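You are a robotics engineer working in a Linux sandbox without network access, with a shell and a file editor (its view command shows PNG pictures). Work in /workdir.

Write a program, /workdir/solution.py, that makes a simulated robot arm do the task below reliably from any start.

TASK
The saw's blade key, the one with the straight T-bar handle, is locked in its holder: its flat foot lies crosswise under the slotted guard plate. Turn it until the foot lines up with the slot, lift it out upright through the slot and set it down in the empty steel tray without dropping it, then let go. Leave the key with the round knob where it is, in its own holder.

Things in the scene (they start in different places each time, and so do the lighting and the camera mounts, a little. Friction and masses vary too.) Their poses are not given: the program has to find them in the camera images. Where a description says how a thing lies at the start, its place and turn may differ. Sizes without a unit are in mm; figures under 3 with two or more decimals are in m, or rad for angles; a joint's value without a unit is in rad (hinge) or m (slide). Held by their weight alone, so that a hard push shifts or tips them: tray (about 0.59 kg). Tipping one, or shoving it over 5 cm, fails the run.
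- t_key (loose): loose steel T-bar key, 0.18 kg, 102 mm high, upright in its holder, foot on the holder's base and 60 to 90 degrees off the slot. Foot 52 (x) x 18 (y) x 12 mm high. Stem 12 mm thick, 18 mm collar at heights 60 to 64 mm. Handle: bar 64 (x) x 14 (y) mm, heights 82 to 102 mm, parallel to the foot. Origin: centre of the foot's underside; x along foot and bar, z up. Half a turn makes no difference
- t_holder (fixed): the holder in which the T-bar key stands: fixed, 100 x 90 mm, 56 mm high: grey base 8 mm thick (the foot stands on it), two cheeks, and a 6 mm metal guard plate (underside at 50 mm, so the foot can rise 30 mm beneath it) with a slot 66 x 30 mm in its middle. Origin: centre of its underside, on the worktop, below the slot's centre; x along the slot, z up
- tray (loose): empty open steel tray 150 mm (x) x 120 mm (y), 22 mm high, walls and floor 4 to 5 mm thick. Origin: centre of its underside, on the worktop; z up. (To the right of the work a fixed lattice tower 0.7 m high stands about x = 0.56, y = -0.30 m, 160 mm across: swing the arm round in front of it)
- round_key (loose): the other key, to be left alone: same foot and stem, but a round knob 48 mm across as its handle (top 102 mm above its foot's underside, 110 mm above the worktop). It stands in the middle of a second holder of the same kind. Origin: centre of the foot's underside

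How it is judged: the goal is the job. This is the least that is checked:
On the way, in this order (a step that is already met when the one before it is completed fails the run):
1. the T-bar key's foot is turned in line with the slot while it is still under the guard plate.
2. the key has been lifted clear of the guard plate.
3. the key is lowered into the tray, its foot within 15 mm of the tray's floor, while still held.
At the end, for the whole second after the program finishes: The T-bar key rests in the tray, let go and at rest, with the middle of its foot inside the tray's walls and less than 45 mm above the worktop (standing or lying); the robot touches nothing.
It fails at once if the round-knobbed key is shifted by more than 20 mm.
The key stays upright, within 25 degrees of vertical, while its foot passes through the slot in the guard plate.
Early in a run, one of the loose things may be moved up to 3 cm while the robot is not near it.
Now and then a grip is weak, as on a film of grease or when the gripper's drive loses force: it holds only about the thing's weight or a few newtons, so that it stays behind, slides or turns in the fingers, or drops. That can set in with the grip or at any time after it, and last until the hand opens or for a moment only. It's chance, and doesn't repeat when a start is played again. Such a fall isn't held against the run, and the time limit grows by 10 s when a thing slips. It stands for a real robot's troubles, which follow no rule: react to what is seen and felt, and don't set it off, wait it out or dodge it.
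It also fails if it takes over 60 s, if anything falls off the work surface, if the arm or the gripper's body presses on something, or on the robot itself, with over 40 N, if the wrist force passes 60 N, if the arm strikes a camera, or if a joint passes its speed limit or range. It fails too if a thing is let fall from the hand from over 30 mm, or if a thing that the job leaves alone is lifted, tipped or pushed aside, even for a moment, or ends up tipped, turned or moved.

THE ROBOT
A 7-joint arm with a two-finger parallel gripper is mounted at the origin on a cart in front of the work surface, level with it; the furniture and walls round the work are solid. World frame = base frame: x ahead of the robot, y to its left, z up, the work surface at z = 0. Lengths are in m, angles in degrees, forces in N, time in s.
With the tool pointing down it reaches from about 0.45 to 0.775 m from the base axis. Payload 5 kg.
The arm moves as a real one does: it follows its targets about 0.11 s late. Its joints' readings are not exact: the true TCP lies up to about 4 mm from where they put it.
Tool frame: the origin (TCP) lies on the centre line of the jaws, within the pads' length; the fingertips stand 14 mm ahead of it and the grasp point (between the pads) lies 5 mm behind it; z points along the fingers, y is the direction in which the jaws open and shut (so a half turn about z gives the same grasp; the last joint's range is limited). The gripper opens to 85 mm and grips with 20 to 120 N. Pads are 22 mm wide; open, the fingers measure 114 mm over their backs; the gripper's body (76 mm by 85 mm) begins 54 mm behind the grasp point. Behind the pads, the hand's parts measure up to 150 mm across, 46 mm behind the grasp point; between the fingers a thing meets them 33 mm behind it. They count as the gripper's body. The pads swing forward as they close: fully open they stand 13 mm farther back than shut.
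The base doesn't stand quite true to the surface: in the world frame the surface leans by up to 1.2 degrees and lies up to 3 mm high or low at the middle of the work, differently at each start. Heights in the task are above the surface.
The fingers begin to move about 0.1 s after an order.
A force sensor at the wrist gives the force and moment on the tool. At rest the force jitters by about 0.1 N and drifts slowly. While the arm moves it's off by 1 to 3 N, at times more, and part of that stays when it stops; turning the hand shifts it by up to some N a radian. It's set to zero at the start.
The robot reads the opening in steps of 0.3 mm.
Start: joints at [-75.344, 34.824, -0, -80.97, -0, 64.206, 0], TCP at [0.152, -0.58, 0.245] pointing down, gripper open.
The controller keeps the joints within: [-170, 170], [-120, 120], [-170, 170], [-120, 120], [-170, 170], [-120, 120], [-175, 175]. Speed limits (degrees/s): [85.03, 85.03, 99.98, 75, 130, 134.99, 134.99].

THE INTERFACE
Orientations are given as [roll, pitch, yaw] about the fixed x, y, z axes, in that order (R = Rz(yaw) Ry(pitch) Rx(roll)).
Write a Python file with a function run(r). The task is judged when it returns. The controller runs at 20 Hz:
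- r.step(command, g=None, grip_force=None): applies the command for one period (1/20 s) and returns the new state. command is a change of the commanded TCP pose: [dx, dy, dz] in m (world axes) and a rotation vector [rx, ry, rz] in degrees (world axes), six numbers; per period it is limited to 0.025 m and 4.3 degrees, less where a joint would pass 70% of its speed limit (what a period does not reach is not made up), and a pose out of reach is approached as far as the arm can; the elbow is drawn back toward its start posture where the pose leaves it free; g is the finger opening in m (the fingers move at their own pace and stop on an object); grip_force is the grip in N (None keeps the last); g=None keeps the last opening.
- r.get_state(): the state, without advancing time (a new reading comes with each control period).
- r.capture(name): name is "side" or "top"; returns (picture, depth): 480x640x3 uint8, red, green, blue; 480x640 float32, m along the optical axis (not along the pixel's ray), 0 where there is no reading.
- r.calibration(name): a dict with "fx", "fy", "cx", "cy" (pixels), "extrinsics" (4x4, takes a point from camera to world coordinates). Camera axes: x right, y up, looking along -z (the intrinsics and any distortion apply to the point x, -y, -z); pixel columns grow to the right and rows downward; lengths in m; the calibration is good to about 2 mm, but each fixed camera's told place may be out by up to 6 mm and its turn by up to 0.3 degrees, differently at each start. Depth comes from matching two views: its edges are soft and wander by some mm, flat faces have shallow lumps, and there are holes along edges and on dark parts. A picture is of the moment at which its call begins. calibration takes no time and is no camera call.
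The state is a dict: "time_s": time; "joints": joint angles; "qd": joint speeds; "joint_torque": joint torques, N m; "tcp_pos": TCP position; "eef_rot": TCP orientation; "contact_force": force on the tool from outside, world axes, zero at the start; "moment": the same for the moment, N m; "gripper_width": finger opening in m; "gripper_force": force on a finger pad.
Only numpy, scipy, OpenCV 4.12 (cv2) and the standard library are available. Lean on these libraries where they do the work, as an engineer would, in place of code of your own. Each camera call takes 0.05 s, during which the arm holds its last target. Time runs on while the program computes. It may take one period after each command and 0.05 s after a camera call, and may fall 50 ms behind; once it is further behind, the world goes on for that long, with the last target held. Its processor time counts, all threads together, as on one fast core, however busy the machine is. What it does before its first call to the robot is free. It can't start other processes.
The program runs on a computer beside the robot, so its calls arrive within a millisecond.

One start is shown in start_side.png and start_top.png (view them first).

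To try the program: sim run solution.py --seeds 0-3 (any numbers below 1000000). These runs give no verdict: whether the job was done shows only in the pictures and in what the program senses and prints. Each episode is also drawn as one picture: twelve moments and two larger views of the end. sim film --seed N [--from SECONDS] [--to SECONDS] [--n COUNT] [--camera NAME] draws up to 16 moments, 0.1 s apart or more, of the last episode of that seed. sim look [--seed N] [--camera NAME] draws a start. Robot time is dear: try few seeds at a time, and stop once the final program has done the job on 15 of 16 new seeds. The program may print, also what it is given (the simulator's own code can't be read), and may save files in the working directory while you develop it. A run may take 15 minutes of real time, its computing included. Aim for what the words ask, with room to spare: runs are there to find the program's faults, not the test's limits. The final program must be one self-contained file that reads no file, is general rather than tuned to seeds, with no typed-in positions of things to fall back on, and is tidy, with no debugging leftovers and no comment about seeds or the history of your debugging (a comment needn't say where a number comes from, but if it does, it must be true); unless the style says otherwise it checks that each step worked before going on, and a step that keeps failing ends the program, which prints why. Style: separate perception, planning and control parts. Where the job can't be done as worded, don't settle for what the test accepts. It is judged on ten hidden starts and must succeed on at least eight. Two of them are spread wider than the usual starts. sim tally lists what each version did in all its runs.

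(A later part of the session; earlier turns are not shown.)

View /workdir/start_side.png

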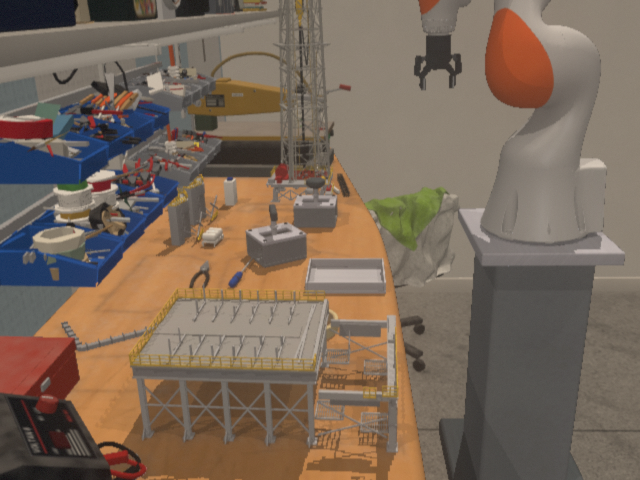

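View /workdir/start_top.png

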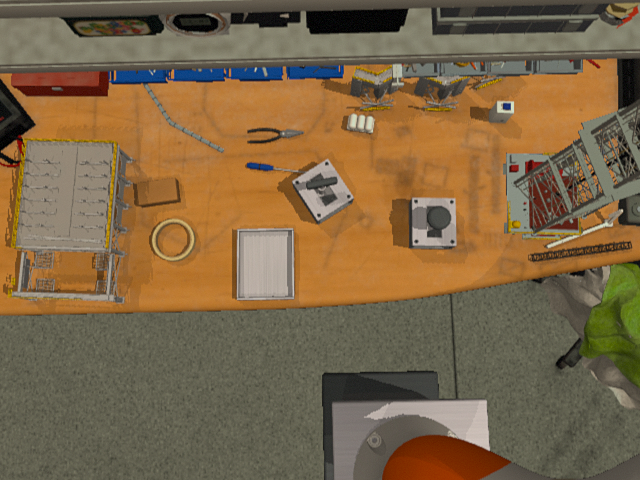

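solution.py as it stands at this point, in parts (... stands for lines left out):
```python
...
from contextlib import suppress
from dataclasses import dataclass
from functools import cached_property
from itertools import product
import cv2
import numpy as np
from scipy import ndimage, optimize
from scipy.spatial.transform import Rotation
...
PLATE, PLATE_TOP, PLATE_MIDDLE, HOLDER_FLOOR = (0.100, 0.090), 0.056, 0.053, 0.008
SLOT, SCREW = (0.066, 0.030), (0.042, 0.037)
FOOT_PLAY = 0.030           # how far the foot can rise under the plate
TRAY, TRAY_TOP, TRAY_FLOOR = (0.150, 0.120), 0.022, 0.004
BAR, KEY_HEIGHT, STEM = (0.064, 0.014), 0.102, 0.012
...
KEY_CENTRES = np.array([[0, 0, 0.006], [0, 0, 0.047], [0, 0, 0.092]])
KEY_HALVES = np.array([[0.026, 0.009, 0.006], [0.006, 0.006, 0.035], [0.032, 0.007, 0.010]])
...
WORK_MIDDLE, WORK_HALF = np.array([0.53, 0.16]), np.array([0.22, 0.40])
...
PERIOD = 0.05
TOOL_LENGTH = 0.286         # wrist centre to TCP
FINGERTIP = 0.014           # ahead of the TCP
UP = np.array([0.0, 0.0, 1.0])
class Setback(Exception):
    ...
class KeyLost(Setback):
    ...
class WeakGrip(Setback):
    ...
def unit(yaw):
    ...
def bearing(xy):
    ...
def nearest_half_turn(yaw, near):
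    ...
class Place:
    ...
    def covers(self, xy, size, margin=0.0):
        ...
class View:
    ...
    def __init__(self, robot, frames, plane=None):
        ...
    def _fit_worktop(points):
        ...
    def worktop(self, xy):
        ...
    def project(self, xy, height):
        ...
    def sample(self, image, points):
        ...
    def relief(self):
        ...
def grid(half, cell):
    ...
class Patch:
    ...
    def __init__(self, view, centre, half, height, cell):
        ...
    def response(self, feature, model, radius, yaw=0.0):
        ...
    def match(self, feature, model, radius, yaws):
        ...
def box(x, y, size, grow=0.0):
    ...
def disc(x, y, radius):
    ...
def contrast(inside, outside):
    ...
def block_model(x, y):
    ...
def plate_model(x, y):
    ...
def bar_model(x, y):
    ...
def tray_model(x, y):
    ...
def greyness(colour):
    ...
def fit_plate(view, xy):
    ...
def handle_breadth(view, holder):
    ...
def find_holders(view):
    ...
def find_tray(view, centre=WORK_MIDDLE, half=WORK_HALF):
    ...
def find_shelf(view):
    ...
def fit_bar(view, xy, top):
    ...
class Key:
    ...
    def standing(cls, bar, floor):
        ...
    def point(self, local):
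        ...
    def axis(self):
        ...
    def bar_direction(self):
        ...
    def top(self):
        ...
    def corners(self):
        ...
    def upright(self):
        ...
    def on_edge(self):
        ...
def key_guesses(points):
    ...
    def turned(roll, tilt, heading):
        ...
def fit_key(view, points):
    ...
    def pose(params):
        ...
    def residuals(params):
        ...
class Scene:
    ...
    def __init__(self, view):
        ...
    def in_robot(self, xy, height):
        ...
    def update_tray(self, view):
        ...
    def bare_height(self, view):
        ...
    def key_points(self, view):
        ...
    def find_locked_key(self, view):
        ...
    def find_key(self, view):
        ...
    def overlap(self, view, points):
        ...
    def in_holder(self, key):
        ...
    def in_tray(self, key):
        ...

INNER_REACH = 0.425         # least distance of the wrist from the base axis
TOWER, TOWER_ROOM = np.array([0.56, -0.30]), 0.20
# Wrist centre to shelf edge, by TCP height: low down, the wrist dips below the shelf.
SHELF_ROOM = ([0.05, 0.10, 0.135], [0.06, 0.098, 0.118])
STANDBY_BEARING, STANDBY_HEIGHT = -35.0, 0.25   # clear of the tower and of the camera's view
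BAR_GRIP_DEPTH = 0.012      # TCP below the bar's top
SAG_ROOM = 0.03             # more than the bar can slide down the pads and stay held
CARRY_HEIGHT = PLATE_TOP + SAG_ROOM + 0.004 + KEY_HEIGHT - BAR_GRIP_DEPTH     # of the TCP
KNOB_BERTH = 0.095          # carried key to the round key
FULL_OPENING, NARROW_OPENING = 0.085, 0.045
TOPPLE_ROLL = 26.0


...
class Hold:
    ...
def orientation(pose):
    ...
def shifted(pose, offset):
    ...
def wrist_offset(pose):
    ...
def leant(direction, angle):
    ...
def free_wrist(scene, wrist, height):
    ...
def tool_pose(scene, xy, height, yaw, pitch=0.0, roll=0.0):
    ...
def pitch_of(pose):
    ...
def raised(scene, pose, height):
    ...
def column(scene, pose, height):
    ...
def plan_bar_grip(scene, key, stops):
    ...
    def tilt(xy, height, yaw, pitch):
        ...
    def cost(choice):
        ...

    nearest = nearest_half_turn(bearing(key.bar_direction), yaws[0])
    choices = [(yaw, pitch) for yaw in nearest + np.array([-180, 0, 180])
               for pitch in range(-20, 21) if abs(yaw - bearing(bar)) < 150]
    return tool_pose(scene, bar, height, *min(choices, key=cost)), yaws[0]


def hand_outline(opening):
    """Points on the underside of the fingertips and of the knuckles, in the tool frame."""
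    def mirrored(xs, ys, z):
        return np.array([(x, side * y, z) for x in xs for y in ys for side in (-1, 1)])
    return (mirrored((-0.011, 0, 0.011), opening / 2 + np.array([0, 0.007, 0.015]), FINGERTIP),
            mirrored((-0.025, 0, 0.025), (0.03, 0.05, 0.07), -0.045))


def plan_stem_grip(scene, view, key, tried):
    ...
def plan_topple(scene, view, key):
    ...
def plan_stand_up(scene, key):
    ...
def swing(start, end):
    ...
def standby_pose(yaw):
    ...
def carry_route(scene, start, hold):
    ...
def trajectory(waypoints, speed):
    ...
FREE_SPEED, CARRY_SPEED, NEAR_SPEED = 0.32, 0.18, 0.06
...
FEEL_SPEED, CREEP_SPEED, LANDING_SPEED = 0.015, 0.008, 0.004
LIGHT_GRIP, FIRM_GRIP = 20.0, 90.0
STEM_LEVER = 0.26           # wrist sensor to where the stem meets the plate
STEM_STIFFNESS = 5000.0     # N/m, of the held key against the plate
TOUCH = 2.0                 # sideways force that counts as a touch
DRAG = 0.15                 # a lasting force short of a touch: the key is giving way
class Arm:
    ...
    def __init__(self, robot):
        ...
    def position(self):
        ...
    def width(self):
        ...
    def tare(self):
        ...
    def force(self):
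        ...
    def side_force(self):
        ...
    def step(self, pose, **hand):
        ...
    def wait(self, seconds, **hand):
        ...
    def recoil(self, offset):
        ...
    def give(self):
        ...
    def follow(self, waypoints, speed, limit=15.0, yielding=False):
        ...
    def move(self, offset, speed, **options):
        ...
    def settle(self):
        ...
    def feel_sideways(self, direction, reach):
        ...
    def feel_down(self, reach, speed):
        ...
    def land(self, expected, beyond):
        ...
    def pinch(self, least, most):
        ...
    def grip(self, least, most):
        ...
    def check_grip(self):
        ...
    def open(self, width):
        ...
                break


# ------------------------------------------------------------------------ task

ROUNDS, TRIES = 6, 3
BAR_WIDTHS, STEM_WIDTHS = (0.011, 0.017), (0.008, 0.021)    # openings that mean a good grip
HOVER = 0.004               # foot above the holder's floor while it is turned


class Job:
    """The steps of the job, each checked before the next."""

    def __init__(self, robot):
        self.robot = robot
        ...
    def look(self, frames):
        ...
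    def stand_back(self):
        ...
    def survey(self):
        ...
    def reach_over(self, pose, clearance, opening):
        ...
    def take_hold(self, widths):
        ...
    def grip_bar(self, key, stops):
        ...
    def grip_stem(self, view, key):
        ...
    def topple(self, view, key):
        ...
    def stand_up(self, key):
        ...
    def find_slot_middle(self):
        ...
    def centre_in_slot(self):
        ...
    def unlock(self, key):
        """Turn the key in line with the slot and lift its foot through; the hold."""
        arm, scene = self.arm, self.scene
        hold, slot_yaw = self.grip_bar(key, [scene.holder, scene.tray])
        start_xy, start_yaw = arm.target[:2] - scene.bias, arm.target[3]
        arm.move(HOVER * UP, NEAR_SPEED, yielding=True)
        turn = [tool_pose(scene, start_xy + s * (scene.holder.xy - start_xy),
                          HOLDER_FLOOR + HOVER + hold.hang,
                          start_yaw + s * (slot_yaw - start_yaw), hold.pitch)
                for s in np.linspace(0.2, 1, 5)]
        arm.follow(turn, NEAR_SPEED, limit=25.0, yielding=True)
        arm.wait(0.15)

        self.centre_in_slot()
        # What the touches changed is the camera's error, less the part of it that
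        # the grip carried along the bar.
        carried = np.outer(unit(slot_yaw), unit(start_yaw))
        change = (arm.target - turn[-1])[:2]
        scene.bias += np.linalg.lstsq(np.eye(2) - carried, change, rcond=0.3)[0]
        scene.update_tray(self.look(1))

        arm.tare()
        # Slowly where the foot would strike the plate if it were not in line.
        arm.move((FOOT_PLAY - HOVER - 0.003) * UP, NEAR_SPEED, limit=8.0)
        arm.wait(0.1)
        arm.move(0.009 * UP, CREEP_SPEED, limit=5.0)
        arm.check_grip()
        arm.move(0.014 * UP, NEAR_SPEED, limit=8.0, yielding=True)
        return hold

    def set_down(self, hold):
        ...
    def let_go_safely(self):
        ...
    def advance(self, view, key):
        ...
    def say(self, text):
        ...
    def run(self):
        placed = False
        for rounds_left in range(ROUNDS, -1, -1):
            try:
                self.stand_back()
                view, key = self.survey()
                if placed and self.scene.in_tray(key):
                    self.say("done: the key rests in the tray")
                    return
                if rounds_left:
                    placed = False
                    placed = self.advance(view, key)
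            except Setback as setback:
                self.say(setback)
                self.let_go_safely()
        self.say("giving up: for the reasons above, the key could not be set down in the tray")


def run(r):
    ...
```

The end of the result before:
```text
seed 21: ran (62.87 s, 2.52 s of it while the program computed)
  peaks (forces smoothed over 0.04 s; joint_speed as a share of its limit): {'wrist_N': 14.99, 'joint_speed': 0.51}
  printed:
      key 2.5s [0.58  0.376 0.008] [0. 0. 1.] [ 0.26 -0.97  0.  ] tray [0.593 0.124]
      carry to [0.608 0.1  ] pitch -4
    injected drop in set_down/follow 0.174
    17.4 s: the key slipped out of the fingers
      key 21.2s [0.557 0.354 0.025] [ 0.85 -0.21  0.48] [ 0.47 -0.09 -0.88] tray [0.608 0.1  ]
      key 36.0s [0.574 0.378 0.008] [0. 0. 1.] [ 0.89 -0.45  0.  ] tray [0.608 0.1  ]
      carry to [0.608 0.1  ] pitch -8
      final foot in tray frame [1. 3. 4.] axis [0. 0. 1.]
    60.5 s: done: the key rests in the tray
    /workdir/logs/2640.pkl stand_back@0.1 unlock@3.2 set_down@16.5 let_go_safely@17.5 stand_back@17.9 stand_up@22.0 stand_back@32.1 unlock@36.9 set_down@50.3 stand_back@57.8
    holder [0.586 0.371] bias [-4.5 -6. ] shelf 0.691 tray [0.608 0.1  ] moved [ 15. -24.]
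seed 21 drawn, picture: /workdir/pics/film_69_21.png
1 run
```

```bash
cd /workdir; python3 - <<'E'
s=open('solution.py').read()
def rep(a,b):
    global s
    assert s.count(a)==1,a
    s=s.replace(a,b)
def between(a,b,new):
    global s
    i=s.index(a);j=s.index(b,i) if b else len(s);s=s[:i]+new+s[j:]
rep("def hand_outline(",'''def plan_turn(scene, grip, slot_yaw, hold):
    """Waypoints that turn the gripped key in line over the slot's middle, and the key's
    axis there: vertical, unless pitch alone does not give the wrist room for the lift."""
    start_xy, height = grip[:2] - scene.bias, HOLDER_FLOOR + HOVER + hold.hang
    turn = [tool_pose(scene, start_xy + s * (scene.holder.xy - start_xy), height,
                      grip[3] + s * (slot_yaw - grip[3]), hold.pitch)
            for s in np.linspace(0.2, 1, 5)]
    turn[-1][4:] = raised(scene, turn[-1], CARRY_HEIGHT)[4:]
    tilt = (wrist_offset(turn[-1]) - leant(slot_yaw, hold.pitch)) / TOOL_LENGTH
    turn[-1][:2] += tilt * (height - PLATE_MIDDLE)
    return turn, np.r_[tilt, 1.0]


def hand_outline(''')
between("        start_xy, start_yaw = arm.target","        arm.follow(turn,",'''        start_yaw = arm.target[3]
        turn, axis = plan_turn(scene, arm.target, slot_yaw, hold)
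        arm.move(HOVER * UP, NEAR_SPEED, yielding=True)
''')
rep("0.003) * UP, NEAR_SPEED, limit=8.0)","0.003) * axis, NEAR_SPEED, limit=8.0)")
rep("arm.move(0.009 * UP,","arm.move(0.009 * axis,")
rep("arm.move(0.014 * UP,","arm.move(0.014 * axis,")
rep("HOVER = 0.004               # foot above the holder's floor while it is turned\n","LAST_LOOK_BY = 54.0         # s; any later and a last look could overrun the time allowed\n")
rep("SAG_ROOM = 0.03 ","HOVER = 0.004               # foot above the holder's floor while it is turned\nSAG_ROOM = 0.03 ")
rep('''                    placed = self.advance(view, key)
''','''                    placed = self.advance(view, key)
                if placed and self.arm.state["time_s"] > LAST_LOOK_BY:
                    self.arm.follow(column(self.scene, self.arm.target, 0.16), FREE_SPEED)
                    self.say("the key was felt to land in the tray; no time is left to look")
                    return
''')
open('solution.py','w').write(s)
E
cat solution.py | sed -n 1,480p; awk 'length>100' solution.py
```

```bash
cd /workdir; sed -n '481,$p' solution.py
```

```text
"""Unlock the T-bar key, lift it out through the slot and set it down in the tray.

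The top camera gives the places and angles of things. It is not true enough to
thread the foot through the slot, so the slot's middle is found by touching its
edges with the key's stem. After any mishap the arm stands back, looks where the
key is and goes on from there.

Lengths are in m, angles in degrees, forces in N.
"""
from contextlib import suppress
from dataclasses import dataclass
from functools import cached_property
from itertools import product

import cv2
import numpy as np
from scipy import ndimage, optimize
from scipy.spatial.transform import Rotation

cv2.setNumThreads(1)

# The things.
PLATE, PLATE_TOP, PLATE_MIDDLE, HOLDER_FLOOR = (0.100, 0.090), 0.056, 0.053, 0.008
SLOT, SCREW = (0.066, 0.030), (0.042, 0.037)
FOOT_PLAY = 0.030           # how far the foot can rise under the plate
TRAY, TRAY_TOP, TRAY_FLOOR = (0.150, 0.120), 0.022, 0.004
BAR, KEY_HEIGHT, STEM = (0.064, 0.014), 0.102, 0.012
# The key as three boxes (foot, stem, bar): their centres and half sizes in its own frame.
KEY_CENTRES = np.array([[0, 0, 0.006], [0, 0, 0.047], [0, 0, 0.092]])
KEY_HALVES = np.array([[0.026, 0.009, 0.006], [0.006, 0.006, 0.035], [0.032, 0.007, 0.010]])

# The part of the bench that is searched.
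WORK_MIDDLE, WORK_HALF = np.array([0.53, 0.16]), np.array([0.22, 0.40])

# The robot.
PERIOD = 0.05
TOOL_LENGTH = 0.286         # wrist centre to TCP
FINGERTIP = 0.014           # ahead of the TCP
UP = np.array([0.0, 0.0, 1.0])


class Setback(Exception):
    """A step did not work; it may be tried again after a fresh look."""


class KeyLost(Setback):
    """The key is no longer between the fingers."""


class WeakGrip(Setback):
    """The key is still between the fingers, but they no longer hold it fast."""


def unit(yaw):
    return np.array([np.cos(np.radians(yaw)), np.sin(np.radians(yaw))])


def bearing(xy):
    return np.degrees(np.arctan2(xy[1], xy[0]))


def nearest_half_turn(yaw, near):
    """The angle, equal to yaw but for half turns, that is closest to near."""
    return near + (yaw - near + 90) % 180 - 90


# ------------------------------------------------------------------ perception

@dataclass
class Place:
    xy: np.ndarray
    yaw: float
    score: float = 0.0

    def covers(self, xy, size, margin=0.0):
        """Whether xy lies in the rectangle of this size about the place."""
        offset = xy - self.xy
        return ((np.abs(offset @ unit(self.yaw)) < size[0] / 2 + margin)
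                & (np.abs(offset @ unit(self.yaw + 90)) < size[1] / 2 + margin))


class View:
    """A few averaged top pictures, with each pixel's height above the worktop."""

    def __init__(self, robot, frames, plane=None):
        shots = [robot.capture("top") for _ in range(frames)]
        self.cal = robot.calibration("top")
        self.camera = np.asarray(self.cal["extrinsics"])
        self.colour = np.mean([s[0] for s in shots], axis=0, dtype=np.float32)
        depths = np.array([s[1] for s in shots])
        readings = (depths > 0).sum(axis=0)
        depth = np.where(readings > 0, depths.sum(axis=0) / np.maximum(readings, 1), np.nan)
        v, u = np.indices(depth.shape)
        rays = np.dstack([(u - self.cal["cx"]) / self.cal["fx"],
                          (self.cal["cy"] - v) / self.cal["fy"], -np.ones(depth.shape)])
        points = (rays * depth[..., None]) @ self.camera[:3, :3].T + self.camera[:3, 3]
        self.xy = points[..., :2]
        self.plane = self._fit_worktop(points[::3, ::3]) if plane is None else plane
        self.height = (points[..., 2] - self.worktop(self.xy)).astype(np.float32)

    @staticmethod
    def _fit_worktop(points):
        inside = (np.abs(points[..., :2] - WORK_MIDDLE) < WORK_HALF).all(axis=-1)
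        p = points[inside & (np.abs(points[..., 2]) < 0.03)]
        terms = np.c_[p[:, :2] - WORK_MIDDLE, np.ones(len(p))]
        return optimize.least_squares(lambda c: terms @ c - p[:, 2], np.zeros(3),
                                      jac=lambda c: terms, loss="cauchy", f_scale=0.003).x

    def worktop(self, xy):
        return (xy - WORK_MIDDLE) @ self.plane[:2] + self.plane[2]

    def project(self, xy, height):
        point = np.concatenate([xy, (self.worktop(xy) + height)[..., None]], axis=-1)
        x, y, z = np.moveaxis((point - self.camera[:3, 3]) @ self.camera[:3, :3], -1, 0)
        return self.cal["cx"] - self.cal["fx"] * x / z, self.cal["cy"] + self.cal["fy"] * y / z

    def sample(self, image, points):
        """The image's values at the pixels in which these points (x, y, height) appear."""
        u, v = self.project(points[:, :2], points[:, 2])
        return ndimage.map_coordinates(image, [v, u], order=1, mode="nearest")

    @cached_property
    def relief(self):
        """The heights, grown by a pixel; where there is no reading, as high as a holder."""
        return ndimage.maximum_filter(np.nan_to_num(self.height, nan=PLATE_TOP), 3)


def grid(half, cell):
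    nx, ny = np.ceil(np.broadcast_to(half, 2) / cell).astype(int)
    return cell * np.moveaxis(np.mgrid[-nx:nx + 1, -ny:ny + 1], 0, -1)


class Patch:
    """Part of a view, resampled true to scale for things at a given height."""

    def __init__(self, view, centre, half, height, cell):
        self.cell = cell
        self.xy = centre + grid(half, cell)
        u, v = np.float32(view.project(self.xy, height))
        self.colour = cv2.remap(view.colour, u, v, cv2.INTER_LINEAR)
        self.height = cv2.remap(view.height, u, v, cv2.INTER_NEAREST, borderValue=np.nan)

    def response(self, feature, model, radius, yaw=0.0):
        cells = grid(radius, self.cell)
        kernel = model(cells @ unit(yaw), cells @ unit(yaw + 90))
        return cv2.filter2D(np.float32(feature), -1, np.float32(kernel),
                            borderType=cv2.BORDER_REPLICATE)

    def match(self, feature, model, radius, yaws):
        """The place and angle at which the model fits the feature map best."""
        places = []
        for yaw in yaws:
            scores = self.response(feature, model, radius, yaw)
            peak = np.unravel_index(scores.argmax(), scores.shape)
            places.append(Place(self.xy[peak], float(yaw), float(scores[peak])))
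        return max(places, key=lambda place: place.score)


def box(x, y, size, grow=0.0):
    outside = np.maximum(np.abs(x) - size[0] / 2, np.abs(y) - size[1] / 2) - grow
    return np.clip(0.5 - outside / 0.002, 0, 1)


def disc(x, y, radius):
    return np.clip(0.5 - (np.hypot(x, y) - radius) / 0.002, 0, 1)


def contrast(inside, outside):
    """A kernel that gives the mean over one region less the mean over another."""
    return inside / inside.sum() - outside / outside.sum()


def block_model(x, y):
    return contrast(disc(x, y, 0.048), disc(x, y, 0.085) - disc(x, y, 0.060))


def plate_model(x, y):
    plate = box(x, y, PLATE)
    edge = contrast(plate - box(x, y, PLATE, -0.004), box(x, y, PLATE, 0.004) - plate)
    x, y = np.abs(x) - SCREW[0], np.abs(y) - SCREW[1]
    screws = contrast(disc(x, y, 0.007) - disc(x, y, 0.004), disc(x, y, 0.003))
    return (edge + screws) / 2


def bar_model(x, y):
    return contrast(box(x, y, BAR), box(x, y, BAR, 0.006) - box(x, y, BAR))


def tray_model(x, y):
    return contrast(box(x, y, TRAY), box(x, y, TRAY, 0.012) - box(x, y, TRAY))


def greyness(colour):
    """0 on the wooden worktop, lit or shaded, and 1 on steel and plastic."""
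    return np.clip(2.5 * (colour[..., 2] + 1) / (colour[..., 0] + 1) - 1, 0, 1)


def fit_plate(view, xy):
    """A guard plate near xy, by its bright outline and four dark screws."""
    patch = Patch(view, xy, 0.08, PLATE_TOP, 0.002)
    rough = patch.match(patch.colour[..., 2], plate_model, 0.072, np.arange(-90, 90, 4))
    patch = Patch(view, rough.xy, 0.075, PLATE_TOP, 0.001)
    blue = patch.colour[..., 2]
    return patch.match(blue / np.percentile(blue, 90), plate_model, 0.072,
                       rough.yaw + np.arange(-3, 3.1, 0.5))


def handle_breadth(view, holder):
    """Spread of the handle above a holder, in its narrowest direction."""
    points = view.xy[(view.height > 0.088) & (view.height < 0.13)]
    points = points[holder.covers(points, PLATE, 0.012)]
    if len(points) < 20:
        raise Setback("a holder has no key in it")
    return np.sqrt(np.linalg.eigvalsh(np.cov(points.T))[0])


def find_holders(view):
    """The T-bar key's holder and the round key's holder."""
    patch = Patch(view, WORK_MIDDLE, WORK_HALF, PLATE_TOP, 0.003)
    raised = ndimage.binary_closing((patch.height > 0.04) & (patch.height < 0.13), iterations=3)
    scores = patch.response(raised, block_model, 0.09)
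    peaks = (scores == ndimage.maximum_filter(scores, 25)) & (scores > 0.5)
    plates = sorted((fit_plate(view, xy) for xy in patch.xy[peaks]), key=lambda p: -p.score)
    holders = []
    for plate in plates:
        if plate.score > 0.27 and not any(h.covers(plate.xy, PLATE) for h in holders):
            holders.append(plate)
    if len(holders) < 2:
        raise Setback("the two holders were not both seen")
    return sorted(holders[:2], key=lambda holder: handle_breadth(view, holder))


def find_tray(view, centre=WORK_MIDDLE, half=WORK_HALF):
    """The tray: a low grey rectangle. None if too little of one shows."""
    patch = Patch(view, centre, half, 0.75 * TRAY_TOP, 0.003)
    low_grey = greyness(patch.colour) * (np.abs(patch.height - 0.01) < 0.025)
    hidden = ~(patch.height < 0.2)
    tray = patch.match(np.where(hidden, 0.4, low_grey), tray_model, 0.115, np.arange(-90, 90, 3))
    return tray if tray.score > 0.6 else None


def find_shelf(view):
    """The x at which the shelf over the back of the bench begins, at wrist height."""
    offset = view.xy - WORK_MIDDLE
    overhead = ((view.height > 0.3) & (view.height < 0.65) & (offset[..., 0] > 0)
                & (np.abs(offset[..., 1]) < 0.25))
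    return np.percentile(view.xy[overhead][:, 0], 2) if overhead.sum() > 500 else np.inf


def fit_bar(view, xy, top):
    """The dark bar of an upright key whose top is at this height."""
    patch = Patch(view, xy, 0.08, top - 0.006, 0.001)
    high = np.clip((np.nan_to_num(patch.height, nan=top - 0.025) - top + 0.04) / 0.03, 0, 1)
    light = patch.colour.max(axis=-1)
    dark = np.clip(1.5 - 2 * light / np.percentile(light, 80), 0, 1)
    return patch.match(dark + high, bar_model, 0.042, np.arange(-90, 90, 3))


@dataclass
class Key:
    """The key's pose, in camera coordinates with heights above the worktop."""
    foot: np.ndarray
    rotation: Rotation

    @classmethod
    def standing(cls, bar, floor):
        return cls(np.r_[bar.xy, floor], Rotation.from_euler("z", bar.yaw, degrees=True))

    def point(self, local):
        return self.foot + self.rotation.apply(local)

    @property
    def axis(self):
        return self.rotation.apply(UP)

    @property
    def bar_direction(self):
        return self.rotation.apply([1, 0, 0])

    @property
    def top(self):
        return self.point(KEY_HEIGHT * UP)

    @property
    def corners(self):
        signs = np.array(list(product((-1, 1), repeat=3)))
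        return self.point((KEY_CENTRES[:, None] + signs * KEY_HALVES[:, None]).reshape(-1, 3))

    @property
    def upright(self):
        return self.axis[2] > np.cos(np.radians(28))

    @property
    def on_edge(self):
        return abs(self.bar_direction[2]) > 0.6 and self.axis[2] < 0.5


def key_guesses(points):
    """Rough poses (middle, rotation) for a key with these points on it."""
    def turned(roll, tilt, heading):
        return Rotation.from_euler("zyz", [roll, tilt, heading], degrees=True)

    centre = points.mean(axis=0)
    summit = points[points[:, 2] > points[:, 2].max() - 0.02].mean(axis=0)
    heading = bearing(np.linalg.svd(points - centre, full_matrices=False)[2][0])
    yield summit - KEY_HEIGHT / 2 * UP, turned(0, 0, heading)
    for roll, quarter in product((0, 90), range(4)):
        yield centre - 0.005 * UP, turned(roll, 90, heading + 90 * quarter)
        leaning = turned(roll, 45, heading + 90 * quarter)
        yield summit - leaning.apply(KEY_HEIGHT / 2 * UP), leaning


def fit_key(view, points):
    """The key's pose, whichever way up, that has these points on its surface and puts no
    part of it where empty space or bare wood is seen. None if no pose fits."""
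    # Points on the centre lines of foot, stem and bar, in that order.
    spine = np.concatenate([centre + np.outer(np.linspace(-0.85, 0.85, 5), half * (half > 0.02))
                            for centre, half in zip(KEY_CENTRES, KEY_HALVES)])
    pixel = view.camera[2, 3] / view.cal["fx"]
    into_wood = pixel * ndimage.distance_transform_edt(greyness(view.colour) < 0.5)
    light = view.colour.mean(axis=-1)
    lever = KEY_HEIGHT / 2

    def pose(params):
        rotation = Rotation.from_rotvec(params[3:] / lever)
        return Key(params[:3] - rotation.apply(lever * UP), rotation)

    def residuals(params):
        key = pose(params)
        local = (points - key.foot) @ key.rotation.as_matrix()
        beyond = np.abs(local[:, None] - KEY_CENTRES) - KEY_HALVES
        distance = np.linalg.norm(np.maximum(beyond, 0), axis=-1) + np.minimum(beyond.max(-1), 0)
        line = key.point(spine)
        astray = line[:, 2] - np.clip(line[:, 2], 0.005, view.sample(view.relief, line))
        return np.r_[distance.min(axis=1), 2 * astray, 4 * view.sample(into_wood, line)]

    fits = []
    for middle, rotation in key_guesses(points):
        fit = optimize.least_squares(residuals, np.r_[middle, lever * rotation.as_rotvec()],
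                                     loss="soft_l1", f_scale=0.003, x_scale=0.01, max_nfev=15)
        key = pose(fit.x)
        misfit = np.sqrt(2 * fit.cost / len(points))
        if not key.upright:
            # The bar is the darker end, and a key of which little shows is likely upright.
            shades = view.sample(light, key.point(spine))
            misfit += 0.004 if shades[-5:].mean() > shades[:5].mean() else 0.001
        fits.append((misfit, key))
    misfit, key = min(fits, key=lambda fit: fit[0])
    return key if misfit < 0.006 else None


class Scene:
    """What is known of the bench."""

    def __init__(self, view):
        self.first_view = view
        self.holder, self.other_holder = find_holders(view)
        self.shelf_x = find_shelf(view)
        self.tray = self.first_tray = find_tray(view)
        if self.tray is None:
            raise Setback("the tray was not seen")
        self.bias = np.zeros(2)     # robot coordinates less camera coordinates

    def in_robot(self, xy, height):
        """A seen point in robot coordinates. The worktop's mean level is known better
        than the camera's, so little of the measured level is kept."""
        level = self.first_view.worktop(xy) - 0.8 * self.first_view.plane[2]
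        return np.r_[xy + self.bias, level + height]

    def update_tray(self, view):
        self.tray = find_tray(view, self.tray.xy, 0.15) or self.tray

    def bare_height(self, view):
        """For each pixel, the greatest height it could show without the key."""
        first = self.first_view
        clutter = ndimage.median_filter(np.nan_to_num(first.height), 3).clip(0.008)
        clutter[(greyness(first.colour) < 0.5) | self.first_tray.covers(first.xy, TRAY, 0.012)
                | self.holder.covers(first.xy, PLATE, 0.012)] = 0
        bare = ndimage.maximum_filter(clutter, 5)
        bare[self.tray.covers(view.xy, TRAY, 0.008)] = TRAY_TOP - 0.004
        bare[self.tray.covers(view.xy, TRAY, -0.013)] = TRAY_FLOOR
        bare[self.holder.covers(view.xy, PLATE, 0.008)] = PLATE_TOP
        return bare

    def key_points(self, view):
        """Points on the upper surface of what stands out newly from the bench."""
        height = ndimage.median_filter(np.nan_to_num(view.height), 3)
        rise = height - self.bare_height(view)
        new = ((rise > 0.006) & (greyness(view.colour) > 0.5)
               & (ndimage.maximum_filter(height, 15) < 0.19)
               & (np.abs(view.xy - WORK_MIDDLE) < WORK_HALF).all(axis=-1))
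        new = ndimage.binary_opening(new, np.ones((2, 2)))
        labels, count = ndimage.label(ndimage.binary_dilation(new, iterations=5))
        if count == 0:
            return np.empty((0, 3))
        largest = 1 + np.argmax(ndimage.sum_labels(rise * new, labels, np.arange(1, count + 1)))
        # Depth edges are soft: leave out the ramps that run down from them.
        crest = new & (labels == largest) & (height > ndimage.maximum_filter(height, 5) - 0.007)
        return np.c_[view.xy[crest], height[crest]]

    def find_locked_key(self, view):
        """The key as it stands in its holder, or None."""
        bar = fit_bar(view, self.holder.xy, HOLDER_FLOOR + KEY_HEIGHT)
        return Key.standing(bar, HOLDER_FLOOR) if bar.score > 0.7 else None

    def find_key(self, view):
        """The key, wherever and however it lies, or None."""
        points = self.key_points(view)
        if len(points) < 15:
            return None
        key = fit_key(view, points[::1 + len(points) // 200])
        if key is None or not key.upright:
            return key
        floor = TRAY_FLOOR if self.tray.covers(key.foot[:2], TRAY) else 0.0
        if self.holder.covers(key.foot[:2], PLATE):
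            floor = HOLDER_FLOOR if key.foot[2] < PLATE_TOP / 2 else PLATE_TOP
        bar = fit_bar(view, key.top[:2], floor + KEY_HEIGHT)
        return Key.standing(bar, floor) if bar.score > 0.7 else key

    def overlap(self, view, points):
        """How deep the deepest point lies under the surface of things; 0 if all are free.
        The tray's rim is too thin for the depth picture to show its full height."""
        xy = points[:, :2]
        rim = self.tray.covers(xy, TRAY, 0.004) & ~self.tray.covers(xy, TRAY, -0.009)
        surface = np.maximum(view.sample(view.relief, points), rim * TRAY_TOP)
        return max((surface - points[:, 2]).max(), 0.0)

    def in_holder(self, key):
        return self.holder.covers(key.foot[:2], PLATE) and key.foot[2] < PLATE_TOP - 0.012

    def in_tray(self, key):
        return self.tray.covers(key.foot[:2], TRAY, -0.008) and key.foot[2] < 0.04


# -------------------------------------------------------------------- planning
# A tool pose is [x, y, z, yaw, lean about x, lean about y]; with no lean it points down.

INNER_REACH = 0.425         # least distance of the wrist from the base axis
TOWER, TOWER_ROOM = np.array([0.56, -0.30]), 0.20
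# Wrist centre to shelf edge, by TCP height: low down, the wrist dips below the shelf.
SHELF_ROOM = ([0.05, 0.10, 0.135], [0.06, 0.098, 0.118])
STANDBY_BEARING, STANDBY_HEIGHT = -35.0, 0.25   # clear of the tower and of the camera's view
BAR_GRIP_DEPTH = 0.012      # TCP below the bar's top
HOVER = 0.004               # foot above the holder's floor while it is turned
SAG_ROOM = 0.03             # more than the bar can slide down the pads and stay held
CARRY_HEIGHT = PLATE_TOP + SAG_ROOM + 0.004 + KEY_HEIGHT - BAR_GRIP_DEPTH     # of the TCP
KNOB_BERTH = 0.095          # carried key to the round key
FULL_OPENING, NARROW_OPENING = 0.085, 0.045
TOPPLE_ROLL = 26.0


@dataclass
class Hold:
    """How the key sits in the hand when it is level for setting down."""
    pitch: float            # of the hand about the axis of its jaws
    hang: float = KEY_HEIGHT - BAR_GRIP_DEPTH   # the key's lowest point below the TCP
    lead: float = 0.0       # the key's middle ahead of the TCP, along the tool's yaw
    foot_first: bool = True  # whether the middle of the foot comes close to the floor


def orientation(pose):
    return (Rotation.from_rotvec([pose[4], pose[5], 0], degrees=True)
            * Rotation.from_euler("xz", [180, pose[3]], degrees=True))


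def shifted(pose, offset):
    return pose + np.pad(offset, (0, 6 - len(offset)))


def wrist_offset(pose):
    """Where the wrist stands, in plan, from the TCP."""
    return orientation(pose).apply([0, 0, -TOOL_LENGTH])[:2]


def leant(direction, angle):
    """The wrist offset of a tool that leans by the angle in that direction."""
    return TOOL_LENGTH * np.sin(np.radians(angle)) * unit(direction)


def free_wrist(scene, wrist, height):
```

```text
    """The nearest place for the wrist that is clear of tower and shelf and within reach."""
    wrist = TOWER + (wrist - TOWER) * max(1.0, TOWER_ROOM / np.linalg.norm(wrist - TOWER))
    wrist[0] = min(wrist[0], scene.shelf_x - np.interp(height, *SHELF_ROOM))
    return wrist * max(1.0, INNER_REACH / np.linalg.norm(wrist))


def tool_pose(scene, xy, height, yaw, pitch=0.0, roll=0.0):
    """The pose at a seen place, leaning other than as asked only if the wrist has no room."""
    offset = free_wrist(scene, xy + leant(yaw, pitch) + leant(yaw + 90, roll), height) - xy
    distance = max(np.linalg.norm(offset), 1e-9)
    lean = np.degrees(np.arcsin(distance / TOOL_LENGTH)) * offset / distance
    return np.r_[scene.in_robot(xy, height), yaw, -lean[1], lean[0]]


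def pitch_of(pose):
    return np.degrees(np.arcsin(wrist_offset(pose) @ unit(pose[3]) / TOOL_LENGTH))


def raised(scene, pose, height):
    """The pose straight above another, with the lean it needs at that height."""
    above = tool_pose(scene, pose[:2] - scene.bias, height, pose[3], pitch_of(pose))
    return np.r_[pose[:2], max(pose[2], above[2]), above[3:]]


def column(scene, pose, height):
    """Waypoints straight up from a pose, drawing the wrist in from the shelf as they rise."""
    return [raised(scene, pose, h) for h in (*SHELF_ROOM[0], height) if pose[2] < h <= height]


def plan_bar_grip(scene, key, stops):
    """The grip on an upright key, and its yaw at the first of the places it then goes to.

    Pitching the hand about its jaws makes room for the wrist without tilting the key, so
    the pitch and the half turn are chosen to need the least other lean, above all at the
    first stop."""
    bar, height = key.top[:2], key.top[2] - BAR_GRIP_DEPTH
    yaws = [nearest_half_turn(stops[0].yaw, bearing(stops[0].xy))]
    for stop in stops[1:]:
        yaws.append(nearest_half_turn(stop.yaw, yaws[-1]))

    def tilt(xy, height, yaw, pitch):
        wrist = xy + leant(yaw, pitch)
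        return np.degrees(np.linalg.norm(free_wrist(scene, wrist, height) - wrist) / TOOL_LENGTH)

    def cost(choice):
        yaw, pitch = choice
        tilts = [tilt(stop.xy, CARRY_HEIGHT, y, pitch) for stop, y in zip(stops, yaws)]
        return (tilt(bar, height, yaw, pitch) + 4 * tilts[0] + sum(tilts[1:])
                + 0.1 * abs(pitch) + 0.05 * abs(yaw - yaws[0]))

    nearest = nearest_half_turn(bearing(key.bar_direction), yaws[0])
    choices = [(yaw, pitch) for yaw in nearest + np.array([-180, 0, 180])
               for pitch in range(-20, 21) if abs(yaw - bearing(bar)) < 150]
    return tool_pose(scene, bar, height, *min(choices, key=cost)), yaws[0]


def plan_turn(scene, grip, slot_yaw, hold):
    """Waypoints that turn the gripped key in line over the slot's middle, and the key's
    axis there: vertical, unless pitch alone does not give the wrist room for the lift."""
    start_xy, height = grip[:2] - scene.bias, HOLDER_FLOOR + HOVER + hold.hang
    turn = [tool_pose(scene, start_xy + s * (scene.holder.xy - start_xy), height,
                      grip[3] + s * (slot_yaw - grip[3]), hold.pitch)
            for s in np.linspace(0.2, 1, 5)]
    turn[-1][4:] = raised(scene, turn[-1], CARRY_HEIGHT)[4:]
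    tilt = (wrist_offset(turn[-1]) - leant(slot_yaw, hold.pitch)) / TOOL_LENGTH
    turn[-1][:2] += tilt * (height - PLATE_MIDDLE)
    return turn, np.r_[tilt, 1.0]


def hand_outline(opening):
    """Points on the underside of the fingertips and of the knuckles, in the tool frame."""
    def mirrored(xs, ys, z):
        return np.array([(x, side * y, z) for x in xs for y in ys for side in (-1, 1)])
    return (mirrored((-0.011, 0, 0.011), opening / 2 + np.array([0, 0.007, 0.015]), FINGERTIP),
            mirrored((-0.025, 0, 0.025), (0.03, 0.05, 0.07), -0.045))


def plan_stem_grip(scene, view, key, tried):
    """The grip on a fallen key's stem that has most room: its pose, its opening, how high
    things may stand under the fingertips, and the hold that results. tried lists the
    places along the stem that were used before; the chosen one is added to it."""
    heading, slope = bearing(key.axis), np.degrees(np.arcsin(key.axis[2]))
    yaw = nearest_half_turn(heading, bearing(key.foot))
    barward = np.sign(unit(yaw) @ unit(heading))
    pitch = -barward * np.clip(slope / 2, -20, 20)

    options = []
    for along, opening in product((0.038, 0.046, 0.030, 0.060), (NARROW_OPENING, 0.032)):
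        # Thin things read a little low in the depth picture.
        tcp = key.point(along * UP) + 0.004 * UP
        pose = tool_pose(scene, tcp[:2], tcp[2], yaw, pitch)
        tips, knuckles = (scene.overlap(view, tcp + orientation(pose).apply(part))
                          for part in hand_outline(opening))
        cost = max(tips, 0.008) + 2 * knuckles + 0.0007 * len(options) + 0.01 * tried.count(along)
        options.append((cost, along, tcp, pose, opening, tips, knuckles))
    _, along, tcp, pose, opening, tips, knuckles = min(options, key=lambda option: option[0])
    tried.append(along)
    if knuckles > 0.005:
        raise Setback("there is no room for the hand where the key lies")

    # It is set down with the foot a little lower than the bar, so that the foot lands first.
    level_pitch = np.clip(pitch_of(pose) + barward * (slope - 6), -25, 25)
    level = Rotation.from_euler("xy", [180, level_pitch], degrees=True) * orientation(pose).inv()
    corners = level.apply(key.corners - tcp)
    low, high = corners.min(axis=0), corners.max(axis=0)
    hold = Hold(level_pitch, -low[2], (low[0] + high[0]) / 2,
                level.apply(key.foot - tcp)[2] - low[2] < 0.014)
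    return pose, opening, tips, hold


def plan_topple(scene, view, key):
    """For a key lying on its edge: a grip on the bar's upper end, and the pose that rolls
    the key past its balance, to the side with more room."""
    end = max((key.point([side * 0.028, 0, 0.092]) for side in (-1, 1)), key=lambda p: p[2])
    yaw = nearest_half_turn(bearing(key.axis), bearing(end))
    options = []
    for side in (1, -1):
        aside = side * unit(yaw + 90)
        tcp = np.r_[end[:2] + 0.015 * aside, end[2]]
        rolled = tool_pose(scene, tcp[:2], tcp[2], yaw, roll=side * TOPPLE_ROLL)
        shortfall = (leant(yaw + 90, side * TOPPLE_ROLL) - wrist_offset(rolled)) @ aside
        bed = key.point(np.outer([0.01, 0.05, 0.09], UP))[:, :2] + 0.045 * aside
        knuckles = tcp + orientation(rolled).apply(hand_outline(NARROW_OPENING)[1])
        options.append((shortfall + scene.overlap(view, np.c_[bed, np.zeros(3)])
                        + 5 * scene.overlap(view, knuckles), rolled))
    return tool_pose(scene, end[:2], end[2], yaw), min(options, key=lambda option: option[0])[1]


def plan_stand_up(scene, key):
    """For a key that has fallen over along the slot: a grip on the bar, and the path that
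    tucks the foot under the plate and draws the bar over the slot's far end. The plate
    holds the foot back, so that the key turns upright in a light grip."""
    off_centre = 0.016
    grip = max((key.point([side * off_centre, 0, 0.092]) for side in (-1, 1)), key=lambda p: p[2])
    yaw = nearest_half_turn(scene.holder.yaw, bearing(grip))
    inward = -np.sign(key.axis[:2] @ unit(yaw)) * unit(yaw)
    high = HOLDER_FLOOR + KEY_HEIGHT + HOVER
    far = (SLOT[0] - STEM) / 2 + off_centre - 0.008
    path = [(grip[:2], grip[2]), (grip[:2] + 0.012 * inward, grip[2] + 0.002),
            (scene.holder.xy, high), (scene.holder.xy + far * inward, high),
            (scene.holder.xy + off_centre * inward, high - 0.006)]
    return [tool_pose(scene, xy, height, yaw) for xy, height in path]


def swing(start, end):
    """Waypoints that pass in front of the tower: draw in, swing round, reach out."""
    first, last = bearing(start), bearing(end)
    shares = np.linspace(0, 1, 2 + int(abs(last - first) / 6))
    return [np.r_[INNER_REACH * unit(first + s * (last - first)), STANDBY_HEIGHT,
                  start[3] + s * (end[3] - start[3]), 0, 0] for s in shares] + [end]


def standby_pose(yaw):
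    yaw = np.clip(yaw, STANDBY_BEARING - 120, STANDBY_BEARING + 120)
    return np.r_[INNER_REACH * unit(STANDBY_BEARING), STANDBY_HEIGHT, yaw, 0, 0]


def carry_route(scene, start, hold):
    """Waypoints up, and on to just above the tray's floor: round the other key, not over it."""
    yaw = nearest_half_turn(scene.tray.yaw, np.clip(start[3], -60, 60))
    goal = scene.tray.xy - hold.lead * unit(yaw)
    end = tool_pose(scene, goal, TRAY_FLOOR + SAG_ROOM + hold.hang, yaw, hold.pitch)
    if scene.tray.covers(start[:2] - scene.bias, TRAY, -0.02):
        return [raised(scene, start, start[2] + SAG_ROOM)], [end]
    rise, descent = column(scene, start, CARRY_HEIGHT), column(scene, end, CARRY_HEIGHT)[::-1]
    knob = scene.other_holder.xy
    line = np.linspace(start[:2] - scene.bias, goal, 50)
    detour = []
    if np.linalg.norm(line - knob, axis=1).min() < KNOB_BERTH:
        course = bearing(goal - line[0])
        passing = min((knob + KNOB_BERTH * unit(course + side) for side in (90, -90)),
                      key=lambda xy: abs(xy[0] - WORK_MIDDLE[0]))
        detour = [tool_pose(scene, passing + s * unit(course), CARRY_HEIGHT,
                            (start[3] + yaw) / 2, hold.pitch) for s in (-0.03, 0.03)]
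    return rise, [*detour, *descent, end]


def trajectory(waypoints, speed):
    """One pose per period through the waypoints, with rounded corners and speed changes."""
    waypoints = np.array(waypoints)
    steps = np.diff(waypoints, axis=0)
    wrists = np.array([pose[:2] + wrist_offset(pose) for pose in waypoints])
    swings = np.diff(bearing(wrists.T))
    reaches = np.diff(np.linalg.norm(wrists, axis=1))
    durations = np.max([np.linalg.norm(steps[:, :3], axis=1) / speed,
                        np.abs(reaches) / 0.17, np.abs(swings) / 45, np.abs(steps[:, 3]) / 65,
                        np.abs(steps[:, 3] - swings) / 75, np.abs(steps[:, 4:]).max(axis=1) / 20],
                       axis=0)
    times = np.r_[0, np.cumsum(durations + 1e-6)]
    blend = 7 if speed > 0.06 else 3
    clock = np.arange(1 - blend // 2, times[-1] / PERIOD + blend // 2 + 1) * PERIOD
    poses = np.array([np.interp(clock, times, column) for column in waypoints.T]).T
    return ndimage.uniform_filter1d(poses, blend, axis=0, mode="nearest")


# --------------------------------------------------------------------- control

FREE_SPEED, CARRY_SPEED, NEAR_SPEED = 0.32, 0.18, 0.06
# A touch is soft sideways but very stiff up and down.
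FEEL_SPEED, CREEP_SPEED, LANDING_SPEED = 0.015, 0.008, 0.004
LIGHT_GRIP, FIRM_GRIP = 20.0, 90.0
STEM_LEVER = 0.26           # wrist sensor to where the stem meets the plate
STEM_STIFFNESS = 5000.0     # N/m, of the held key against the plate
TOUCH = 2.0                 # sideways force that counts as a touch
DRAG = 0.15                 # a lasting force short of a touch: the key is giving way


class Arm:
    """Cartesian moves that watch the wrist force and the grip."""

    def __init__(self, robot):
        self.robot = robot
        self.state = robot.get_state()
        self.target = np.r_[self.state["tcp_pos"], self.state["eef_rot"][2], 0, 0]
        self.held_width = None
        self.tare()

    @property
    def position(self):
        return np.asarray(self.state["tcp_pos"])

    @property
    def width(self):
        return self.state["gripper_width"]

    def tare(self):
        self.zero_force = np.array(self.state["contact_force"])
        self.zero_moment = np.array(self.state["moment"])

    def force(self):
        return self.state["contact_force"] - self.zero_force

    def side_force(self):
        """The level force on the key, taken from the moment, which is steadier in motion."""
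        moment = self.state["moment"] - self.zero_moment
        return np.array([-moment[1], moment[0]]) / STEM_LEVER

    def step(self, pose, **hand):
        turn = (orientation(pose) * orientation(self.target).inv()).as_rotvec(degrees=True)
        self.state = self.robot.step([*(pose[:3] - self.target[:3]), *turn], **hand)
        self.target = pose
        if self.held_width is not None and self.width < self.held_width / 2:
            self.held_width = None
            raise KeyLost("the key slipped out of the fingers")

    def wait(self, seconds, **hand):
        for _ in range(round(seconds / PERIOD)):
            self.step(self.target, **hand)

    def recoil(self, offset):
        """Stop short: aim a little off where the tool is now, not where it was sent."""
        self.step(np.r_[self.position + offset, self.target[3:]])

    def give(self):
        """How far to give way in this period to a sideways push on the key."""
        push = self.side_force()
        size = np.linalg.norm(push)
        return push / max(size, TOUCH) * min(0.3 * max(size - TOUCH, 0) / STEM_STIFFNESS, 0.0015)

    def follow(self, waypoints, speed, limit=15.0, yielding=False):
        """Move through the waypoints; give up if resisted by more than the limit."""
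        given = np.zeros(2)
        for pose in trajectory([self.target, *waypoints], speed):
            if yielding:
                given += self.give()
            self.step(shifted(pose, given))
            force = self.force()
            if np.linalg.norm(force) > limit and force @ (self.target[:3] - self.position) < 0:
                self.recoil(0.003 * force / np.linalg.norm(force))
                raise Setback("the tool met something in its way")

    def move(self, offset, speed, **options):
        self.follow([shifted(self.target, offset)], speed, **options)

    def settle(self):
        """Come to rest at the target, making up any part of the move that was cut short."""
        goal = self.target
        for _ in range(3):
            self.wait(0.2)
            for _ in range(10):
                if np.linalg.norm(self.position - goal[:3]) < 0.0005:
                    break
                self.wait(PERIOD)
            actual = Rotation.from_euler("xyz", self.state["eef_rot"], degrees=True)
            slip = (actual * orientation(goal).inv()).as_rotvec(degrees=True)
            if np.linalg.norm(self.position - goal[:3]) < 0.0015 and np.linalg.norm(slip) < 0.5:
                return
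            self.target = np.r_[self.position, goal[3:] + slip[[2, 0, 1]]]
            self.follow([goal], CARRY_SPEED)
        raise Setback("the arm did not reach its target")

    def feel_sideways(self, direction, reach):
        """Slide until the key touches something; the TCP's place at first touch."""
        pushes = []
        for _ in range(int(reach / (FEEL_SPEED * PERIOD))):
            self.step(shifted(self.target, direction * FEEL_SPEED * PERIOD))
            pushes.append(-self.side_force() @ direction)
            if pushes[-1] > TOUCH:
                contact = self.position[:2] - direction * pushes[-1] / STEM_STIFFNESS
                self.recoil(np.r_[-0.003 * direction, 0])
                return contact
            if len(pushes) >= 12 and min(pushes[-4:]) > np.median(pushes) + DRAG:
                raise WeakGrip("the key turns in the fingers")
        raise Setback("the slot's edge was not felt")

    def feel_down(self, reach, speed):
        """Sink until something bears on the tool and stop just above it; whether it did."""
        recent = [self.force()[2]]
        for _ in range(int(reach / (speed * PERIOD))):
            self.step(shifted(self.target, -UP * speed * PERIOD))
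            if self.force()[2] - np.median(recent) > 2.5:
                touch = self.position
                self.recoil(0.002 * UP)
                self.step(np.r_[touch + 0.0002 * UP, self.target[3:]])
                return True
            recent = recent[-10:] + [self.force()[2]]
        return False

    def land(self, expected, beyond):
        """Sink onto something expected so far below, but which may come sooner or later."""
        self.wait(0.2)
        return (self.feel_down(expected - 0.003, CREEP_SPEED)
                or self.feel_down(0.006, LANDING_SPEED) or self.feel_down(beyond, CREEP_SPEED))

    def pinch(self, least, most):
        """Close lightly, giving way to the key, and check what is held."""
        self.step(self.target, g=0.0, grip_force=LIGHT_GRIP)
        recent = []
        for _ in range(50):
            self.step(shifted(self.target, self.give()))
            recent = recent[-3:] + [self.width]
            if self.width < most and len(recent) == 4 and np.ptp(recent) < 0.0005:
                break
        if not least < self.width < most:
            raise Setback(f"the fingers closed to {1000 * self.width:.0f} mm, not on the key")
        self.held_width = self.width

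    def grip(self, least, most):
        self.pinch(least, most)
        self.wait(0.4, grip_force=FIRM_GRIP)
        self.check_grip()

    def check_grip(self):
        if self.state["gripper_force"] < FIRM_GRIP / 2 or self.width > self.held_width + 0.002:
            raise WeakGrip("the grip has gone slack")

    def open(self, width):
        self.held_width = None
        self.step(self.target, g=width)
        for _ in range(20):
            self.wait(PERIOD)
            if self.width > width - 0.003:
                break


# ------------------------------------------------------------------------ task

ROUNDS, TRIES = 6, 3
BAR_WIDTHS, STEM_WIDTHS = (0.011, 0.017), (0.008, 0.021)    # openings that mean a good grip
LAST_LOOK_BY = 54.0         # s; any later and a last look could overrun the time allowed


class Job:
    """The steps of the job, each checked before the next."""

    def __init__(self, robot):
        self.robot = robot
        self.arm = Arm(robot)
        self.scene = None
        self.rest_z = 0.0       # TCP height at which the held key would be down again
        self.stem_grips = []

    def look(self, frames):
        return View(self.robot, frames, self.scene and self.scene.first_view.plane)

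    def stand_back(self):
        arm = self.arm
        route = [arm.target]
        if self.scene is not None:
            route += column(self.scene, arm.target, 0.21)
        arm.follow(route + swing(route[-1], standby_pose(arm.target[3])), FREE_SPEED, limit=30.0)
        arm.settle()

    def survey(self):
        """A fresh view and the key in it."""
        if self.scene is None:
            view = self.look(3)
            self.scene = Scene(view)
            key = self.scene.find_locked_key(view)
        else:
            view = self.look(6)
            self.scene.update_tray(view)
            key = self.scene.find_key(view)
        if key is None:
            raise Setback("the key was not seen")
        return view, key

    def reach_over(self, pose, clearance, opening):
        """Bring the opened hand to rest this far above a pose."""
        arm, scene = self.arm, self.scene
        arm.step(arm.target, g=opening)
        end = raised(scene, pose, pose[2] + clearance)
        descent = [*column(scene, end, max(end[2] + 0.04, CARRY_HEIGHT))[::-1], end]
        arm.follow(swing(arm.target, descent[0]) + descent[1:], FREE_SPEED)
        arm.settle()
        if np.linalg.norm(arm.force()) > 10.0:
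            raise Setback("the hand has come down on something")
        arm.tare()

    def take_hold(self, widths):
        arm = self.arm
        self.rest_z = arm.target[2]
        for _ in range(TRIES):
            try:
                arm.grip(*widths)
                return
            except WeakGrip as trouble:
                self.say(f"{trouble}; gripping again")
                arm.open(0.032)
        raise Setback("no firm grip could be had")

    def grip_bar(self, key, stops):
        """Grip an upright key; the hold, and the key's yaw for the first of the stops."""
        arm = self.arm
        pose, yaw = plan_bar_grip(self.scene, key, stops)
        self.reach_over(pose, BAR_GRIP_DEPTH + 0.025, FULL_OPENING)
        arm.follow([pose], NEAR_SPEED, limit=6.0)
        arm.wait(0.15)
        self.take_hold(BAR_WIDTHS)
        return Hold(pitch_of(pose)), yaw

    def grip_stem(self, view, key):
        """Grip a fallen key; the hold."""
        arm = self.arm
        pose, opening, obstacle, hold = plan_stem_grip(self.scene, view, key, self.stem_grips)
        clearance = obstacle + 0.01
        self.reach_over(pose, clearance, opening)
        if arm.feel_down(clearance + 0.002, CREEP_SPEED):
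            arm.move(0.004 * UP, NEAR_SPEED)    # the pads swing down as they close
        arm.wait(0.15)
        self.take_hold(STEM_WIDTHS)
        hold.hang += arm.target[2] - pose[2]
        return hold

    def topple(self, view, key):
        """Lay a key flat that lies on its edge; held that way, its foot would stay high."""
        arm = self.arm
        pose, rolled = plan_topple(self.scene, view, key)
        self.reach_over(pose, 0.03, NARROW_OPENING)
        arm.follow([pose], 2 * FEEL_SPEED, limit=6.0)
        arm.wait(0.15)
        self.take_hold(BAR_WIDTHS)
        arm.follow([shifted(pose, HOVER * UP), rolled], NEAR_SPEED, limit=10.0)
        arm.wait(0.15)
        arm.open(NARROW_OPENING)

    def stand_up(self, key):
        """Right a key that leans in the slot, so that it can come out upright."""
        arm = self.arm
        pose, *path = plan_stand_up(self.scene, key)
        self.reach_over(pose, 0.03, NARROW_OPENING)
        arm.follow([pose], 2 * FEEL_SPEED, limit=6.0)
        arm.wait(0.15)
        self.rest_z = pose[2]
        arm.pinch(*BAR_WIDTHS)
        arm.follow(path, 2 * FEEL_SPEED, limit=20.0)
        arm.wait(0.15)
        arm.open(NARROW_OPENING)

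    def find_slot_middle(self):
        """Touch both sides and one end of the slot with the stem; move to its middle."""
        arm = self.arm
        along, across = unit(arm.target[3]), unit(arm.target[3] + 90)
        length, breadth = np.subtract(SLOT, STEM)
        arm.check_grip()
        left = arm.feel_sideways(across, breadth + 0.006)
        arm.move(-0.01 * across, NEAR_SPEED)
        right = arm.feel_sideways(-across, breadth)
        if abs((left - right) @ across - breadth) > 0.003:
            raise Setback("the slot did not feel as wide as it is")
        arm.follow([np.r_[(left + right) / 2, arm.target[2:]]], NEAR_SPEED)
        arm.check_grip()
        if along @ (WORK_MIDDLE - arm.position[:2]) < 0:
            along = -along
        end = arm.feel_sideways(along, length / 2 + 0.02)
        arm.follow([np.r_[end - along * length / 2, arm.target[2:]]], NEAR_SPEED)
        arm.wait(0.15)
        arm.check_grip()

    def centre_in_slot(self):
        """Find the slot's middle with a grip that holds, standing the key down to renew it."""
        arm = self.arm
        start = arm.target
        for _ in range(TRIES):
            try:
                self.find_slot_middle()
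                return
            except WeakGrip as trouble:
                self.say(f"{trouble}; gripping again")
                arm.follow([start], NEAR_SPEED, yielding=True)
                self.let_go_safely()
                arm.follow([np.r_[arm.target[:2], self.rest_z, start[3:]]], NEAR_SPEED)
                arm.wait(0.15)
                self.take_hold(BAR_WIDTHS)
                arm.move(HOVER * UP, NEAR_SPEED, yielding=True)
        raise Setback("the grip keeps giving way")

    def unlock(self, key):
        """Turn the key in line with the slot and lift its foot through; the hold."""
        arm, scene = self.arm, self.scene
        hold, slot_yaw = self.grip_bar(key, [scene.holder, scene.tray])
        start_yaw = arm.target[3]
        turn, axis = plan_turn(scene, arm.target, slot_yaw, hold)
        arm.move(HOVER * UP, NEAR_SPEED, yielding=True)
        arm.follow(turn, NEAR_SPEED, limit=25.0, yielding=True)
        arm.wait(0.15)

        self.centre_in_slot()
        # What the touches changed is the camera's error, less the part of it that
        # the grip carried along the bar.
        carried = np.outer(unit(slot_yaw), unit(start_yaw))
        change = (arm.target - turn[-1])[:2]
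        scene.bias += np.linalg.lstsq(np.eye(2) - carried, change, rcond=0.3)[0]
        scene.update_tray(self.look(1))

        arm.tare()
        # Slowly where the foot would strike the plate if it were not in line.
        arm.move((FOOT_PLAY - HOVER - 0.003) * axis, NEAR_SPEED, limit=8.0)
        arm.wait(0.1)
        arm.move(0.009 * axis, CREEP_SPEED, limit=5.0)
        arm.check_grip()
        arm.move(0.014 * axis, NEAR_SPEED, limit=8.0, yielding=True)
        return hold

    def set_down(self, hold):
        """Carry the key to the tray and let go once it bears on the floor."""
        arm = self.arm
        rise, onward = carry_route(self.scene, arm.target, hold)
        arm.follow(rise, CARRY_SPEED)
        self.rest_z = onward[-1][2] - SAG_ROOM - TRAY_FLOOR
        arm.follow(onward, CARRY_SPEED)
        if not arm.land(SAG_ROOM, 0.012):
            raise Setback("the tray's floor was not felt")
        early = arm.position[2] - (onward[-1][2] - SAG_ROOM)
        arm.wait(0.15)
        arm.open(NARROW_OPENING)
        if early > 0.012 or not hold.foot_first:
            raise Setback("the key did not come down on its foot under control")

    def let_go_safely(self):
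        """After a setback, put down whatever is still held before opening the hand."""
        arm = self.arm
        if arm.held_width is not None:
            with suppress(KeyLost):
                arm.land(arm.target[2] - self.rest_z - 0.002, 0.0)
        arm.open(max(arm.width, NARROW_OPENING))

    def advance(self, view, key):
        """Do what the key's present lie calls for; whether it has been set down in the tray."""
        if self.scene.in_holder(key) and abs(key.bar_direction[2]) > 0.4:
            self.stand_up(key)
            return False
        if key.on_edge:
            self.topple(view, key)
            return False
        if self.scene.in_holder(key):
            hold = self.unlock(key)
        elif key.upright:
            hold, _ = self.grip_bar(key, [self.scene.tray])
        else:
            hold = self.grip_stem(view, key)
        self.set_down(hold)
        return True

    def say(self, text):
        print(f"{self.arm.state['time_s']:.1f} s: {text}")

    def run(self):
        placed = False
        for rounds_left in range(ROUNDS, -1, -1):
            try:
                self.stand_back()
                view, key = self.survey()
                if placed and self.scene.in_tray(key):
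                    self.say("done: the key rests in the tray")
                    return
                if rounds_left:
                    placed = False
                    placed = self.advance(view, key)
                if placed and self.arm.state["time_s"] > LAST_LOOK_BY:
                    self.arm.follow(column(self.scene, self.arm.target, 0.16), FREE_SPEED)
                    self.say("the key was felt to land in the tray; no time is left to look")
                    return
            except Setback as setback:
                self.say(setback)
                self.let_go_safely()
        self.say("giving up: for the reasons above, the key could not be set down in the tray")


def run(r):
    Job(r).run()
```

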